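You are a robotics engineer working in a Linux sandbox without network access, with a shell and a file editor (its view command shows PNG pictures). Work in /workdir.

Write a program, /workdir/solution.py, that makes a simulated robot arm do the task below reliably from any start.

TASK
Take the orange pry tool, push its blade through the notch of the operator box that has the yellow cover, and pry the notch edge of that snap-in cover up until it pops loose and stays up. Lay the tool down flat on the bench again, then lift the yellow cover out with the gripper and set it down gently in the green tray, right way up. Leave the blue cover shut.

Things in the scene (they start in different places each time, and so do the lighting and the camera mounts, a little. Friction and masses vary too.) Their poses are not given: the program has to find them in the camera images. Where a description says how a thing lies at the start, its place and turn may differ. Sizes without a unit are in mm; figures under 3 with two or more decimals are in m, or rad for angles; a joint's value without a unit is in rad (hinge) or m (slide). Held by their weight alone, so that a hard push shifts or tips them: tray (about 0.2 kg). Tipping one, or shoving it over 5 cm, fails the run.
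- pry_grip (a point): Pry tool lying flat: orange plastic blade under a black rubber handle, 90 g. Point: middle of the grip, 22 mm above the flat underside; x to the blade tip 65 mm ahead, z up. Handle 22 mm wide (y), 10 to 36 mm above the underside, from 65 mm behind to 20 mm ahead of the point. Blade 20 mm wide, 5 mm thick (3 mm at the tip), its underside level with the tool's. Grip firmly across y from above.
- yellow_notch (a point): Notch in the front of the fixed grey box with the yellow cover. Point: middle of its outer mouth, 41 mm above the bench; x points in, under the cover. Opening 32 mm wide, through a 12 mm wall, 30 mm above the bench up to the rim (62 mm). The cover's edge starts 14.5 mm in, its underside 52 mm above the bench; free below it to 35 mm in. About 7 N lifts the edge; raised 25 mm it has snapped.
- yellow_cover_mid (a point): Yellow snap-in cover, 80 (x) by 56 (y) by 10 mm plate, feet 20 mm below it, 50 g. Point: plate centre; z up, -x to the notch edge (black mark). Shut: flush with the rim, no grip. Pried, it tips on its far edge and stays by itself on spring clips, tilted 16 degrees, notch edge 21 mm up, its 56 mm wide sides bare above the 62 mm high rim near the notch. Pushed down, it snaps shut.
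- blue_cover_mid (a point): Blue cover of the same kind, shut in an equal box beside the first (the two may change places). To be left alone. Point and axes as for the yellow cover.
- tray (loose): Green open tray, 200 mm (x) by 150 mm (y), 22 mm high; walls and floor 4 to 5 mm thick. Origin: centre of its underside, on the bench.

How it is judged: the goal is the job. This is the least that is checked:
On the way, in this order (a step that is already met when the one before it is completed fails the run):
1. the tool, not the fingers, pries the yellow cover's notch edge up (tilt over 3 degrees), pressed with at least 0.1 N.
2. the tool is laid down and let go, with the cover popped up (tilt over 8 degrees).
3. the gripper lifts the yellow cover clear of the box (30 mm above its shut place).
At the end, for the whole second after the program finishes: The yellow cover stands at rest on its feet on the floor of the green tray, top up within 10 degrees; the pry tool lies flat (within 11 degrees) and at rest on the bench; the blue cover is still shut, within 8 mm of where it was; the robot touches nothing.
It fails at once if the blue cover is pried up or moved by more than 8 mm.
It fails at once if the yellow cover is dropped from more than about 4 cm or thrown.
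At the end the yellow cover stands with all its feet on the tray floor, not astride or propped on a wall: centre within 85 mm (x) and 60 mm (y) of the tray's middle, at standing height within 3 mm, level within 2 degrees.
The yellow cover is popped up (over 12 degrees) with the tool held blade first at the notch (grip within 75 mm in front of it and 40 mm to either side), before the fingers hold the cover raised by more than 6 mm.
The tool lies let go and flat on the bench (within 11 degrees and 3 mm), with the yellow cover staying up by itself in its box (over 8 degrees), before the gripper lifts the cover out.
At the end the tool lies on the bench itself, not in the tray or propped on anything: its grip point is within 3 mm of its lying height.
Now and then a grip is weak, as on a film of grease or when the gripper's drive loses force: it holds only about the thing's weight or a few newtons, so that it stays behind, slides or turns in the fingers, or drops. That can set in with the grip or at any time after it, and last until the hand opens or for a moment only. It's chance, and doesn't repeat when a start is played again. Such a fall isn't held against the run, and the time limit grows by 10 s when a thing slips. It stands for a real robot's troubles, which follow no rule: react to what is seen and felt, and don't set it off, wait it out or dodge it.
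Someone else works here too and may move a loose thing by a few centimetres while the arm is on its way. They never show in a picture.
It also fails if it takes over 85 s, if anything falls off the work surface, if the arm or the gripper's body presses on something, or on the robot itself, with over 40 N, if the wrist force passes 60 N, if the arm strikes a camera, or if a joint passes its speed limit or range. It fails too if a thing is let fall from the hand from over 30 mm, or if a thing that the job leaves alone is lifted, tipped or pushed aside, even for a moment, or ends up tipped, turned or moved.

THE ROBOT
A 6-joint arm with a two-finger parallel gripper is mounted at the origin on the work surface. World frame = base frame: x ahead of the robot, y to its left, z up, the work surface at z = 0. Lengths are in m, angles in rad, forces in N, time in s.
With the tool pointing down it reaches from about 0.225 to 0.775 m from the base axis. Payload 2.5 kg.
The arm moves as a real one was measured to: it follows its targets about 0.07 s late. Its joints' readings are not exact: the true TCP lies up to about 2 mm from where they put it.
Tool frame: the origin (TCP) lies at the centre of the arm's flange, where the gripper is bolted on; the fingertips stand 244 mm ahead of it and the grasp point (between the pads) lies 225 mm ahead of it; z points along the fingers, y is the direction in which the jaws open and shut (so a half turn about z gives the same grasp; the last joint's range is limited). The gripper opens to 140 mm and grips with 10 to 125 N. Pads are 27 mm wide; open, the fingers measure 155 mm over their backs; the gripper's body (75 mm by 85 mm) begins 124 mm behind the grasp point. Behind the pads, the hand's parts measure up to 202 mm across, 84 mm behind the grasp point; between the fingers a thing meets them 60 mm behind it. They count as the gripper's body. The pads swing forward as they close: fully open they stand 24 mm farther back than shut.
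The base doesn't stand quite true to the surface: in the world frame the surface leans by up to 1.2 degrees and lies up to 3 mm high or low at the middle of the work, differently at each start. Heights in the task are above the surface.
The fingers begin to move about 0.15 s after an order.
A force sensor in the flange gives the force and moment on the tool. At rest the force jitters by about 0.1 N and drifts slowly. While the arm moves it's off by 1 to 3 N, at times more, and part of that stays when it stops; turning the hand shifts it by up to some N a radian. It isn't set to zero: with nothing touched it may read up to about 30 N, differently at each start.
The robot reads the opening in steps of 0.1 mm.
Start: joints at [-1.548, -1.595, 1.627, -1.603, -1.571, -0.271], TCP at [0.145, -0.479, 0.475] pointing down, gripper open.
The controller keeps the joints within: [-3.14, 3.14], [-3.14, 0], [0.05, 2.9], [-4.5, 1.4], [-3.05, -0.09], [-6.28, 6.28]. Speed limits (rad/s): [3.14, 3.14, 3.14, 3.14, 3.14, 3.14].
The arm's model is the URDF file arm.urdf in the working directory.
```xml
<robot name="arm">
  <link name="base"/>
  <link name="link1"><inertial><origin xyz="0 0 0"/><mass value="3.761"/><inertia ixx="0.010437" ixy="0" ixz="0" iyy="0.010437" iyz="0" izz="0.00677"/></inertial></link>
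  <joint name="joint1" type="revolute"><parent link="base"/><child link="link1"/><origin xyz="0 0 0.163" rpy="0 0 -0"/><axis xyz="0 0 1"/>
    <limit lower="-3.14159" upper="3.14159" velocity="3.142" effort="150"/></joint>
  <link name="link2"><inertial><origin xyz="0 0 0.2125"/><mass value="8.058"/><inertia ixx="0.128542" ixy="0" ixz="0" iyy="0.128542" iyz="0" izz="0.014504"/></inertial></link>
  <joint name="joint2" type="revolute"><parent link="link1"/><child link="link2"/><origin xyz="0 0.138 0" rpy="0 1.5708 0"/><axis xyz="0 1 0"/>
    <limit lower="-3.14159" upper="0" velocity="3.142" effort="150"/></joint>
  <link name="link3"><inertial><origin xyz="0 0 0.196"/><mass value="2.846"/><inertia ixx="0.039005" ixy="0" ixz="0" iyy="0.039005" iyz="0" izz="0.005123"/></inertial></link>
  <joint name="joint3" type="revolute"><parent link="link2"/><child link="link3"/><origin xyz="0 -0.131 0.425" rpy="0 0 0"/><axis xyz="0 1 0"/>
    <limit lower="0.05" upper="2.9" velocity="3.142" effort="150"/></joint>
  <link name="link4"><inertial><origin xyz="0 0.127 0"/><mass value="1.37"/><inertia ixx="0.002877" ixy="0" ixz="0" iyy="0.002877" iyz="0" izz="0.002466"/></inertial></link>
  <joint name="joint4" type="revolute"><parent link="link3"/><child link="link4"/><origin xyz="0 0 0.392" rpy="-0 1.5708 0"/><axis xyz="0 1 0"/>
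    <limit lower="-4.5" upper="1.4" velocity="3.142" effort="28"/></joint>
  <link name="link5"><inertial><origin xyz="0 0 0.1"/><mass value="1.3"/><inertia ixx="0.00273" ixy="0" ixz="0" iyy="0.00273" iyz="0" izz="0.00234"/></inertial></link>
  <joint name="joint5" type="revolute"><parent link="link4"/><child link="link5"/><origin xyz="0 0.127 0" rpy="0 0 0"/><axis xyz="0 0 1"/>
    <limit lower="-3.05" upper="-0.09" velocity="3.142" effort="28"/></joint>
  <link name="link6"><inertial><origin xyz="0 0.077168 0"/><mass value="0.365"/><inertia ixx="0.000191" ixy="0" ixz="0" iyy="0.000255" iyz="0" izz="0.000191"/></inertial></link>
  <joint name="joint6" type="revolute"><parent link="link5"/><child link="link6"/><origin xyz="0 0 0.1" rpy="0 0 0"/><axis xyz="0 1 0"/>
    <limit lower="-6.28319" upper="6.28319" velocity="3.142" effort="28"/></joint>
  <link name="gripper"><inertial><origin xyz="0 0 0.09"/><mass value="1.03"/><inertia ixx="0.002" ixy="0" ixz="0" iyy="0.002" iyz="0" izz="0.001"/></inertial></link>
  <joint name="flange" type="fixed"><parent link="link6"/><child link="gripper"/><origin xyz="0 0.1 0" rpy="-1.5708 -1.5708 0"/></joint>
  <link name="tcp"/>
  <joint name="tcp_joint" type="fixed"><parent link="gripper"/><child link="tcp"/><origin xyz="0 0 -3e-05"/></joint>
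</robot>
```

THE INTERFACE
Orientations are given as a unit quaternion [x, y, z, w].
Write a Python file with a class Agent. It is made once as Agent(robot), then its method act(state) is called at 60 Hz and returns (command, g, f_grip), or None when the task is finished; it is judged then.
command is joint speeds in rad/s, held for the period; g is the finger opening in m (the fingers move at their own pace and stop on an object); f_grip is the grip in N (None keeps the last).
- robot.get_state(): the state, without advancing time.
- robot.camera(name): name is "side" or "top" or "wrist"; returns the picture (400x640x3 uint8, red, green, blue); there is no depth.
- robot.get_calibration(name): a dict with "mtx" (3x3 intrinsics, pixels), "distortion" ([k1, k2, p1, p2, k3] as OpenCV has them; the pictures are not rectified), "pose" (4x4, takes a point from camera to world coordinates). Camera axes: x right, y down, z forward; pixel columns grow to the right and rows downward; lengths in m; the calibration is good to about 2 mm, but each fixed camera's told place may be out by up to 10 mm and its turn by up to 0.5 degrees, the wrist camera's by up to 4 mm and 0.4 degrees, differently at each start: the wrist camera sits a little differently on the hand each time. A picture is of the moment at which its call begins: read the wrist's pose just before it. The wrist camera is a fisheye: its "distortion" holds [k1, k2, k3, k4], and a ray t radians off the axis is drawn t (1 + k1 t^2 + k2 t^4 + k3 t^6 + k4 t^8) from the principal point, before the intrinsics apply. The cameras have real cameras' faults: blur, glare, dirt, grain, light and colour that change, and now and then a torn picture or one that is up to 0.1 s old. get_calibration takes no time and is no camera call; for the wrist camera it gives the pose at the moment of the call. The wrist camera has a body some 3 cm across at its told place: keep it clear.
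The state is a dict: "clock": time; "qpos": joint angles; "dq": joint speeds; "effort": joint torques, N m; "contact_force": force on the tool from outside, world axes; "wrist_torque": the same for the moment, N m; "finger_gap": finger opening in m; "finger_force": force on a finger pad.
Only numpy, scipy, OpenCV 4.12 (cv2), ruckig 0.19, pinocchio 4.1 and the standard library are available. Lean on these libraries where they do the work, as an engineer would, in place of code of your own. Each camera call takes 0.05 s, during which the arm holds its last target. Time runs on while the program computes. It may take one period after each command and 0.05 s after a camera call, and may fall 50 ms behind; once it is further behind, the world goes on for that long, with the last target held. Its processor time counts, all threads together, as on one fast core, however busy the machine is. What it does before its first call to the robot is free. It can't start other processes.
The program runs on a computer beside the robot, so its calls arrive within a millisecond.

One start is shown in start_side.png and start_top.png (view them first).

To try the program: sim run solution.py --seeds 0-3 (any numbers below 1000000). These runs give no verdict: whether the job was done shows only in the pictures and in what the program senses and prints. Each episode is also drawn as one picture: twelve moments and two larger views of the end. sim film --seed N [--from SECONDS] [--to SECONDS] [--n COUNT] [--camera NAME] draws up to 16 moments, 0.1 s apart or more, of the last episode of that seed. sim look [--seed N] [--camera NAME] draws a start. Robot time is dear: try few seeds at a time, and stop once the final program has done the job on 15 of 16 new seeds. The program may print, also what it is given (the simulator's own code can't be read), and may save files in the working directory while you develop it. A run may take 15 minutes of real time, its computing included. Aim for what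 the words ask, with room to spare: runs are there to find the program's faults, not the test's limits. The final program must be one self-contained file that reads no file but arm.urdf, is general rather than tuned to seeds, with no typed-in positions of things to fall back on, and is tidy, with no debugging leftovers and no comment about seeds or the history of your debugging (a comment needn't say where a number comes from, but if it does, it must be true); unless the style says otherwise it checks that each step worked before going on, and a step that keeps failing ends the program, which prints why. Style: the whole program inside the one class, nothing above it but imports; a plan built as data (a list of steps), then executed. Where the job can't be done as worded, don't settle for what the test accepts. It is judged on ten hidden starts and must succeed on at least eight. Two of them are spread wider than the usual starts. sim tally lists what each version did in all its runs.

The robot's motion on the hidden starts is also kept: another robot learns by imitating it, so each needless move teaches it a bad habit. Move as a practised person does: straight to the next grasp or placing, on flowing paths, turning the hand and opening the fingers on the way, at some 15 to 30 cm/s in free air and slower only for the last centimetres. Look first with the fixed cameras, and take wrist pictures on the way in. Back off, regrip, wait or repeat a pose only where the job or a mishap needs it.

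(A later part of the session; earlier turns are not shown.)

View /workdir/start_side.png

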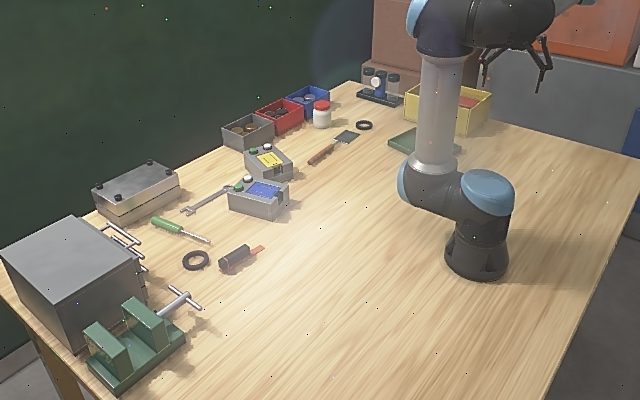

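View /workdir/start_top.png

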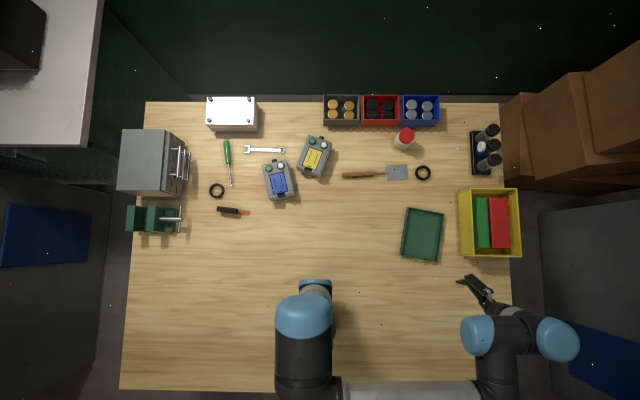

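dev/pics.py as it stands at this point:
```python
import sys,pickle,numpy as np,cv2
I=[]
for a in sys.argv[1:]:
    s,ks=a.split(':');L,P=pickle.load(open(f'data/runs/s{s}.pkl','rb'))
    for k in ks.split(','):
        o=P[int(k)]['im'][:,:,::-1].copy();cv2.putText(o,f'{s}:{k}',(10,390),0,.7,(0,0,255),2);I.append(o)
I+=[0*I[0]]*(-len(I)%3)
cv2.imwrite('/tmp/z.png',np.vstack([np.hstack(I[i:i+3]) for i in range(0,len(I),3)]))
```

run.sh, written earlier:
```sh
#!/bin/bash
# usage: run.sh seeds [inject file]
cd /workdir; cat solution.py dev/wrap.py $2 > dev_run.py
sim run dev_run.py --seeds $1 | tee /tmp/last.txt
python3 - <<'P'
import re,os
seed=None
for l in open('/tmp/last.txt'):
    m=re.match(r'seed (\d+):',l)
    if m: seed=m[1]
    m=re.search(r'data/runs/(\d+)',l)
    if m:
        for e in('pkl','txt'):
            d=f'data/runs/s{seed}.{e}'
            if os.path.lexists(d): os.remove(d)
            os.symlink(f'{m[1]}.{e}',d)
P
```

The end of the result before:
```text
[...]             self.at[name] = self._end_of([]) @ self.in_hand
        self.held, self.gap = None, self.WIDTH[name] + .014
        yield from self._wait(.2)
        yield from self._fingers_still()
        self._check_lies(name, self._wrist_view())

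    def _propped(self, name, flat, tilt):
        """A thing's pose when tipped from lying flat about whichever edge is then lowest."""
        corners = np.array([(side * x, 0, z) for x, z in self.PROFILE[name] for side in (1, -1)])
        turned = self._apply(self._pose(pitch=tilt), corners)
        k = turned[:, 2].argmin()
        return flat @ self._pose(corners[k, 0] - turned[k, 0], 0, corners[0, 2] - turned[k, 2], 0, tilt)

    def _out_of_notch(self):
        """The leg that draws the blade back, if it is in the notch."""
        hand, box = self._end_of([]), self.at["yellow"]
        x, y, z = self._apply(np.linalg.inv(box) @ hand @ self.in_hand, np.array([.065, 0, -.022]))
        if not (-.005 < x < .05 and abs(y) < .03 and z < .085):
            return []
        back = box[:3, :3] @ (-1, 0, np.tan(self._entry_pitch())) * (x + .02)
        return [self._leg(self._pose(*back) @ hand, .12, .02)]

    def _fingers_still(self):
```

```bash
cd /workdir && cat > /tmp/inj.py <<'E'

_sv=_Base._survey
def _survey(s):
    yield from _sv(s)
    s.at['tool']=s._pose(.36,-.08,.022,.5)
Agent._survey=_survey
_pc=_Base._pick_cover
def _pick_cover(s):
    if not hasattr(s,'_done'):
        s._done=1;y=s.at['yellow'];s.gap=.01
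        yield from s._travel([s._leg(s._raised(s._end_of([]),.14),.2,.02),s._leg(y@s._pose(.035,0,.14),.2,.02),s._leg(y@s._pose(.035,0,.11),.1),s._leg(y@s._pose(.035,0,.079),.02,0,16)],to_touch=True)
        yield from s._travel([s._leg(y@s._pose(.035,0,.14),.2)])
        s.lost='cover';raise RuntimeError('pushed shut by the test')
    yield from _pc(s)
Agent._pick_cover=_pick_cover
E
dev/run.sh 45,46 /tmp/inj.py; cut -c1-130 data/runs/s45.txt | grep -v -e _track -e _check_held
```

```text
seed 45: ran (35.69 s, 4.14 s of it while the program computed)
  peaks (forces smoothed over 0.04 s; joint_speed as a share of its limit): {'wrist_N': 16.85, 'joint_speed': 0.54}
  printed:
    Could not pick up the tool: the wrist camera does not show the goal.
    Could not look for what is missing: the tool is not seen lying in any way it could be picked up.
    Could not pick up the cover: pushed shut by the test.
    Could not pick up the tool: the wrist camera does not show the goal.
    Could not look for what is missing: the tool is not seen lying in any way it could be picked up.
    Could not look for what is missing: the tool is not seen lying in any way it could be picked up.
    Giving up: 5 tries to look for what is missing were not enough; last, the tool is not seen lying in any way it could be picked up.
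    data/runs/1799220069802627191
seed 46: ran (37.38 s, 3.82 s of it while the program computed)
  peaks (forces smoothed over 0.04 s; joint_speed as a share of its limit): {'wrist_N': 17.17, 'joint_speed': 0.31}
  printed:
    Could not pick up the tool: the wrist camera does not show the goal.
    Could not look for what is missing: the tool is not seen lying in any way it could be picked up.
    Could not pick up the cover: pushed shut by the test.
    Could not pick up the tool: the wrist camera does not show the goal.
    Could not look for what is missing: the tool is not seen lying in any way it could be picked up.
    Could not look for what is missing: the tool is not seen lying in any way it could be picked up.
    Giving up: 5 tries to look for what is missing were not enough; last, the tool is not seen lying in any way it could be picked up.
    data/runs/1799220072086104389
seed 45 drawn, picture: /workdir/pics/film_68_45.png
seed 46 drawn, picture: /workdir/pics/film_68_46.png
2 run
 0.00 == find the things
 0.02   _find_on_bench tool None -> [458.8 197.4  22.   77.7  -0.    0. ] | pic 3 z250 v0 228ms
 0.02   _find_on_bench yellow None -> [ 490.4 -113.1    0.    33.1   -0.    -0. ] | pic 3 z250 v0 116ms
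 0.02   _find_on_bench blue None -> [553.   87.4   0.    9.6  -0.   -0. ] | pic 3 z250 v0 124ms
 0.02   _find_on_bench tray None -> [ 457.8 -440.5   -0.     4.6   -0.     0. ] | pic 3 z250 v0 40ms
 0.02 == pick up the tool
 5.05 !! the wrist camera does not show the goal
 5.05 == look for what is missing
 6.17   _find_fallen tool None -> 0.87 [ 239.7 -186.9   13.9  -90.5    0.   180. ] | pic 17 z130 v1 936ms
 7.58   _find_fallen tool None -> 0 [360.  -80.   22.   28.6  -0.    0. ] | pic 18 z160 v0 756ms
 7.58 !! the tool is not seen lying in any way it could be picked up
 7.58 == look for what is missing
 8.26   _find_on_bench tool None -> [458.9 197.3  22.   77.9  -0.    0. ] | pic 21 z160 v0 282ms
10.30   _find_fallen tool None -> 1.35 [450.7 203.3  23.5  77.8  -0.    0. ] | pic 22 z160 v0 936ms
10.30 == pick up the tool
13.57 == pry the cover up
17.75   _check_cover_tilt  None -> True | pic 30 z106 v0 14ms
17.75 == lay the tool down
17.75   _free_spot  None -> [ 408.7 -153.4   24.6   33.3   -0.     0. ] | pic 30 z106 v0 8ms
18.23   _check_cover_tilt  None -> True | pic 31 z105 v12 8ms
19.80   _check_lies tool None -> None | pic 33 z34 v0 12ms
19.80 == pick up the cover
23.02 !! pushed shut by the test
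23.02 == look for what is missing
23.47   _find_fallen cover None -> 1.45 [525.1 -77.4  63.3  34.3  -0.    0. ] | pic 34 z143 v0 832ms
24.69   _find_fallen cover None -> 1.45 [524.9 -77.6  61.8  34.2  -0.    0. ] | pic 35 z160 v0 918ms
24.69 == pick up the tool
28.23 !! the wrist camera does not show the goal
28.23 == look for what is missing
29.33   _find_fallen tool None -> 1.05 [ 382.2 -178.1   15.7 -129.3    0.   -90. ] | pic 49 z130 v1 784ms
30.78   _find_fallen tool None -> 0 [ 382.2 -178.1   15.7    0.    -0.     0. ] | pic 50 z160 v0 652ms
30.78 !! the tool is not seen lying in any way it could be picked up
30.78 == look for what is missing
31.46   _find_on_bench tool None -> [ 702.7 -209.3   22.  -101.6   -0.    -0. ] | pic 53 z160 v0 512ms
33.73   _find_fallen tool None -> 0 [ 702.7 -209.3   22.  -101.6    0.     0. ] | pic 54 z160 v0 948ms
33.73 !! the tool is not seen lying in any way it could be picked up
```

```bash
cd /workdir && sed -n '/24.69 ==/,/28.23/p' data/runs/s45.txt | cut -c1-130;  python3 dev/pics.py 45:33,35,36,38,44,49,50 46:36,44
```

View /tmp/z.png

```text
24.69 == pick up the tool
25.67   _track tool None -> False | pic 36 z162 v20 24ms
26.05   _track tool None -> False | pic 37 z123 v16 27ms
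26.32   _track tool None -> False | pic 38 z81 v16 19ms
26.50   _track tool None -> False | pic 39 z63 v13 32ms
26.68   _track tool None -> False | pic 40 z62 v1 31ms
26.85   _track tool None -> False | pic 41 z62 v0 29ms
27.03   _track tool None -> False | pic 42 z62 v0 30ms
27.22   _track tool None -> False | pic 43 z62 v0 32ms
27.38   _track tool None -> False | pic 44 z62 v0 23ms
27.55   _track tool None -> False | pic 45 z62 v0 27ms
27.73   _track tool None -> False | pic 46 z62 v0 20ms
27.92   _track tool None -> False | pic 47 z62 v0 28ms
28.08   _track tool None -> False | pic 48 z62 v0 16ms
28.23 !! the wrist camera does not show the goal
```

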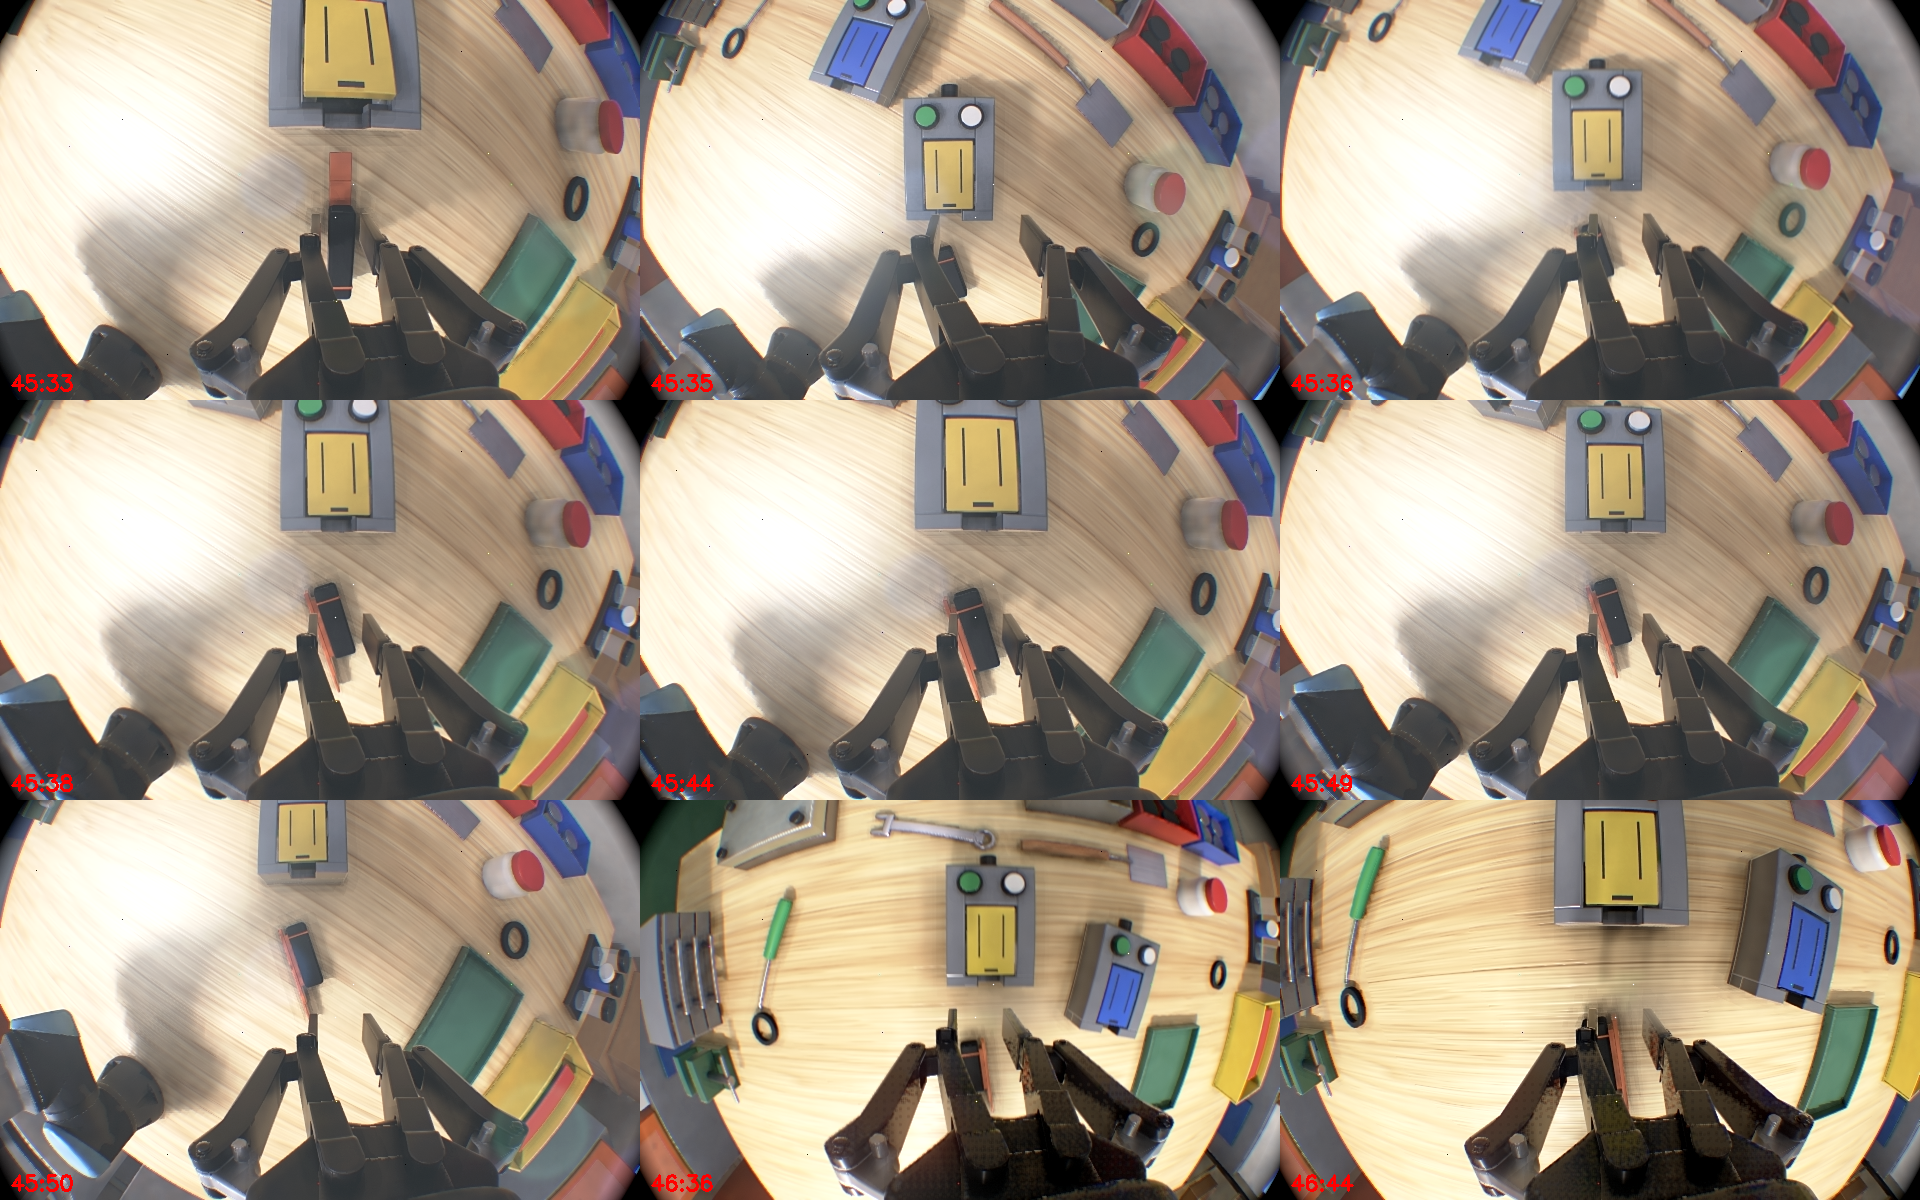

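```bash
cd /workdir && cat > /tmp/inj.py <<'E'

_pc=_Base._pick_cover
def _pick_cover(s):
    if not hasattr(s,'_done'):
        s._done=1;y=s.at['yellow']
        yield from s._travel([s._leg(s._raised(s._end_of([]),.14),.2,.02),s._leg(y@s._pose(.035,0,.14),.2,.02),s._leg(y@s._pose(.035,0,.11),.1),s._leg(y@s._pose(.035,0,.079),.02,0,16)],to_touch=True,opening=.01)
        yield from s._travel([s._leg(y@s._pose(.035,0,.14),.2)])
        s.lost='cover';raise RuntimeError('pushed shut by the test')
    yield from _pc(s)
Agent._pick_cover=_pick_cover
E
dev/run.sh 45 /tmp/inj.py; cut -c1-130 data/runs/s45.txt | grep -v -e _track -e _check_held
```

```text
seed 45: ran (33.35 s, 1.05 s of it while the program computed)
  peaks (forces smoothed over 0.04 s; joint_speed as a share of its limit): {'wrist_N': 14.38, 'joint_speed': 0.27}
  printed:
    Could not pick up the cover: pushed shut by the test.
    Done: the cover stands in the tray and the tool lies on the bench.
    data/runs/1799220242287537058
seed 45 drawn, picture: /workdir/pics/film_69_45.png
1 run
 0.00 == find the things
 0.02   _find_on_bench tool None -> [458.8 197.4  22.   77.7  -0.    0. ] | pic 3 z250 v0 284ms
 0.02   _find_on_bench yellow None -> [ 490.4 -113.1    0.    33.1   -0.    -0. ] | pic 3 z250 v0 150ms
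 0.02   _find_on_bench blue None -> [553.   87.4   0.    9.6  -0.   -0. ] | pic 3 z250 v0 147ms
 0.02   _find_on_bench tray None -> [ 457.8 -440.5   -0.     4.6   -0.     0. ] | pic 3 z250 v0 52ms
 0.02 == pick up the tool
 5.45 == pry the cover up
 9.63   _check_cover_tilt  None -> True | pic 11 z105 v0 15ms
 9.63 == lay the tool down
 9.63   _free_spot  None -> [ 408.7 -153.4   24.5   33.3   -0.     0. ] | pic 11 z105 v0 8ms
10.12   _check_cover_tilt  None -> True | pic 12 z105 v12 8ms
11.67   _check_lies tool None -> None | pic 14 z34 v0 12ms
11.67 == pick up the cover
15.70 !! pushed shut by the test
15.70 == look for what is missing
16.18   _find_fallen cover None -> 1.46 [527.7 -76.8  60.   33.8  -0.    0. ] | pic 15 z142 v0 663ms
17.27   _find_fallen cover None -> 1.46 [527.5 -76.8  61.   33.8  -0.    0. ] | pic 16 z160 v0 976ms
17.27 == pick up the tool
20.03 == pry the cover up
22.98   _check_cover_tilt  None -> True | pic 24 z106 v0 17ms
22.98 == lay the tool down
22.98   _free_spot  None -> [ 410.  -152.2   25.3   33.5   -0.     0. ] | pic 24 z106 v0 8ms
23.47   _check_cover_tilt  None -> True | pic 25 z106 v12 12ms
24.87   _check_lies tool None -> None | pic 27 z37 v0 16ms
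24.87 == pick up the cover
27.57 == set the cover in the tray
30.85   _check_lies cover None -> None | pic 34 z45 v0 12ms
30.85 == draw back and check
31.85   _check_lies cover None -> None | pic 35 z125 v1 12ms
```

```bash
cd /workdir && md5sum solution.py && sim run solution.py --seeds 200-207
```

```text
f4d409170aa03d6e0925453c0acc26d5  solution.py
seed 200: ran (20.33 s, 0.33 s of it while the program computed)
  peaks (forces smoothed over 0.04 s; joint_speed as a share of its limit): {'wrist_N': 12.54, 'joint_speed': 0.42}
  printed:
    Done: the cover stands in the tray and the tool lies on the bench.
seed 201: ran (19.65 s, 0.33 s of it while the program computed)
  peaks (forces smoothed over 0.04 s; joint_speed as a share of its limit): {'wrist_N': 11.19, 'joint_speed': 0.41}
  printed:
    Done: the cover stands in the tray and the tool lies on the bench.
seed 202: ran (21.06 s, 0.34 s of it while the program computed)
  peaks (forces smoothed over 0.04 s; joint_speed as a share of its limit): {'wrist_N': 12.19, 'joint_speed': 0.77}
  printed:
    Done: the cover stands in the tray and the tool lies on the bench.
seed 203: ran (20.85 s, 0.53 s of it while the program computed)
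  peaks (forces smoothed over 0.04 s; joint_speed as a share of its limit): {'wrist_N': 10.14, 'joint_speed': 0.29}; upsets: ['pry_tool was moved 23 mm at 4.4 s']
  printed:
    Done: the cover stands in the tray and the tool lies on the bench.
seed 204: ran (20.77 s, 0.35 s of it while the program computed)
  peaks (forces smoothed over 0.04 s; joint_speed as a share of its limit): {'wrist_N': 10.78, 'joint_speed': 0.38}
  printed:
    Done: the cover stands in the tray and the tool lies on the bench.
seed 205: ran (21.35 s, 0.23 s of it while the program computed)
  peaks (forces smoothed over 0.04 s; joint_speed as a share of its limit): {'wrist_N': 13.42, 'joint_speed': 0.42}; upsets: ['pry_tool was moved 21 mm at 3.9 s']
  printed:
    Done: the cover stands in the tray and the tool lies on the bench.
seed 206: ran (19.98 s, 0.35 s of it while the program computed)
  peaks (forces smoothed over 0.04 s; joint_speed as a share of its limit): {'wrist_N': 11.91, 'joint_speed': 0.36}; upsets: ['pry_tool was moved 22 mm at 3.7 s']
  printed:
    Done: the cover stands in the tray and the tool lies on the bench.
seed 207: ran (20.78 s, 0.43 s of it while the program computed)
  peaks (forces smoothed over 0.04 s; joint_speed as a share of its limit): {'wrist_N': 13.62, 'joint_speed': 0.3}; upsets: ['pry_tool was moved 16 mm at 3.4 s']
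  printed:
    Done: the cover stands in the tray and the tool lies on the bench.
seed 200 drawn, picture: /workdir/pics/film_77_200.png
seed 201 drawn, picture: /workdir/pics/film_77_201.png
seed 202 drawn, picture: /workdir/pics/film_77_202.png
seed 203 drawn, picture: /workdir/pics/film_77_203.png
seed 204 drawn, picture: /workdir/pics/film_77_204.png
seed 205 drawn, picture: /workdir/pics/film_77_205.png
seed 206 drawn, picture: /workdir/pics/film_77_206.png
seed 207 drawn, picture: /workdir/pics/film_77_207.png
8 run
```

```bash
cd /workdir && sim run solution.py --seeds 208-215 | tee /tmp/o.txt; python3 - <<'E'
import cv2,glob,numpy as np
I=[]
for s in range(200,216):
    im=cv2.imread(sorted(glob.glob(f'pics/film_*_{s}.png'))[-1]);w=im[675:,:600][20:340,130:520];t=im[675:,600:][80:330,150:520]
    o=np.hstack([cv2.resize(w,(244,200)),cv2.resize(t,(296,200))]);cv2.putText(o,str(s),(3,18),0,.6,(0,0,255),2);I.append(o)
cv2.imwrite('/tmp/z.png',np.vstack([np.hstack(I[i:i+4]) for i in range(0,16,4)]))
E
```

View /tmp/z.png

```text
seed 208: ran (21.21 s, 0.46 s of it while the program computed)
  peaks (forces smoothed over 0.04 s; joint_speed as a share of its limit): {'wrist_N': 13.59, 'joint_speed': 0.76}
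  printed:
    Done: the cover stands in the tray and the tool lies on the bench.
seed 209: ran (20.6 s, 0.33 s of it while the program computed)
  peaks (forces smoothed over 0.04 s; joint_speed as a share of its limit): {'wrist_N': 9.62, 'joint_speed': 0.4}
  printed:
    Done: the cover stands in the tray and the tool lies on the bench.
seed 210: ran (19.87 s, 0.32 s of it while the program computed)
  peaks (forces smoothed over 0.04 s; joint_speed as a share of its limit): {'wrist_N': 13.25, 'joint_speed': 0.75}; upsets: ['pry_tool was moved 23 mm at 3.3 s']
  printed:
    Done: the cover stands in the tray and the tool lies on the bench.
seed 211: ran (19.78 s, 0.53 s of it while the program computed)
  peaks (forces smoothed over 0.04 s; joint_speed as a share of its limit): {'wrist_N': 17.16, 'joint_speed': 0.75}; upsets: ['pry_tool was moved 22 mm at 3.6 s']
  printed:
    Done: the cover stands in the tray and the tool lies on the bench.
seed 212: ran (21.3 s, 0.35 s of it while the program computed)
  peaks (forces smoothed over 0.04 s; joint_speed as a share of its limit): {'wrist_N': 15.88, 'joint_speed': 0.5}
  printed:
    Done: the cover stands in the tray and the tool lies on the bench.
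seed 213: ran (20.97 s, 0.39 s of it while the program computed)
  peaks (forces smoothed over 0.04 s; joint_speed as a share of its limit): {'wrist_N': 16.86, 'joint_speed': 0.78}
  printed:
    Done: the cover stands in the tray and the tool lies on the bench.
seed 214: ran (37.57 s, 1.03 s of it while the program computed)
  peaks (forces smoothed over 0.04 s; joint_speed as a share of its limit): {'wrist_N': 12.04, 'joint_speed': 0.45}; upsets: ['pry_tool was moved 24 mm at 3.2 s']
  printed:
    Could not pry the cover up: the cover did not come up.
    Could not pry the cover up: the cover did not come up.
    Could not lay the tool down: the cover fell shut again.
    Could not lay the tool down: the cover fell shut again.
    Could not pry the cover up: the cover did not come up.
    Could not lay the tool down: the cover fell shut again.
    Giving up: 5 tries to lay the tool down were not enough; last, the cover fell shut again.
seed 215: ran (20.28 s, 0.38 s of it while the program computed)
  peaks (forces smoothed over 0.04 s; joint_speed as a share of its limit): {'wrist_N': 10.76, 'joint_speed': 0.42}; upsets: ['pry_tool was moved 25 mm at 3.5 s']
  printed:
    Done: the cover stands in the tray and the tool lies on the bench.
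seed 208 drawn, picture: /workdir/pics/film_85_208.png
seed 209 drawn, picture: /workdir/pics/film_85_209.png
seed 210 drawn, picture: /workdir/pics/film_85_210.png
seed 211 drawn, picture: /workdir/pics/film_85_211.png
seed 212 drawn, picture: /workdir/pics/film_85_212.png
seed 213 drawn, picture: /workdir/pics/film_85_213.png
seed 214 drawn, picture: /workdir/pics/film_85_214.png
seed 215 drawn, picture: /workdir/pics/film_85_215.png
8 run
```

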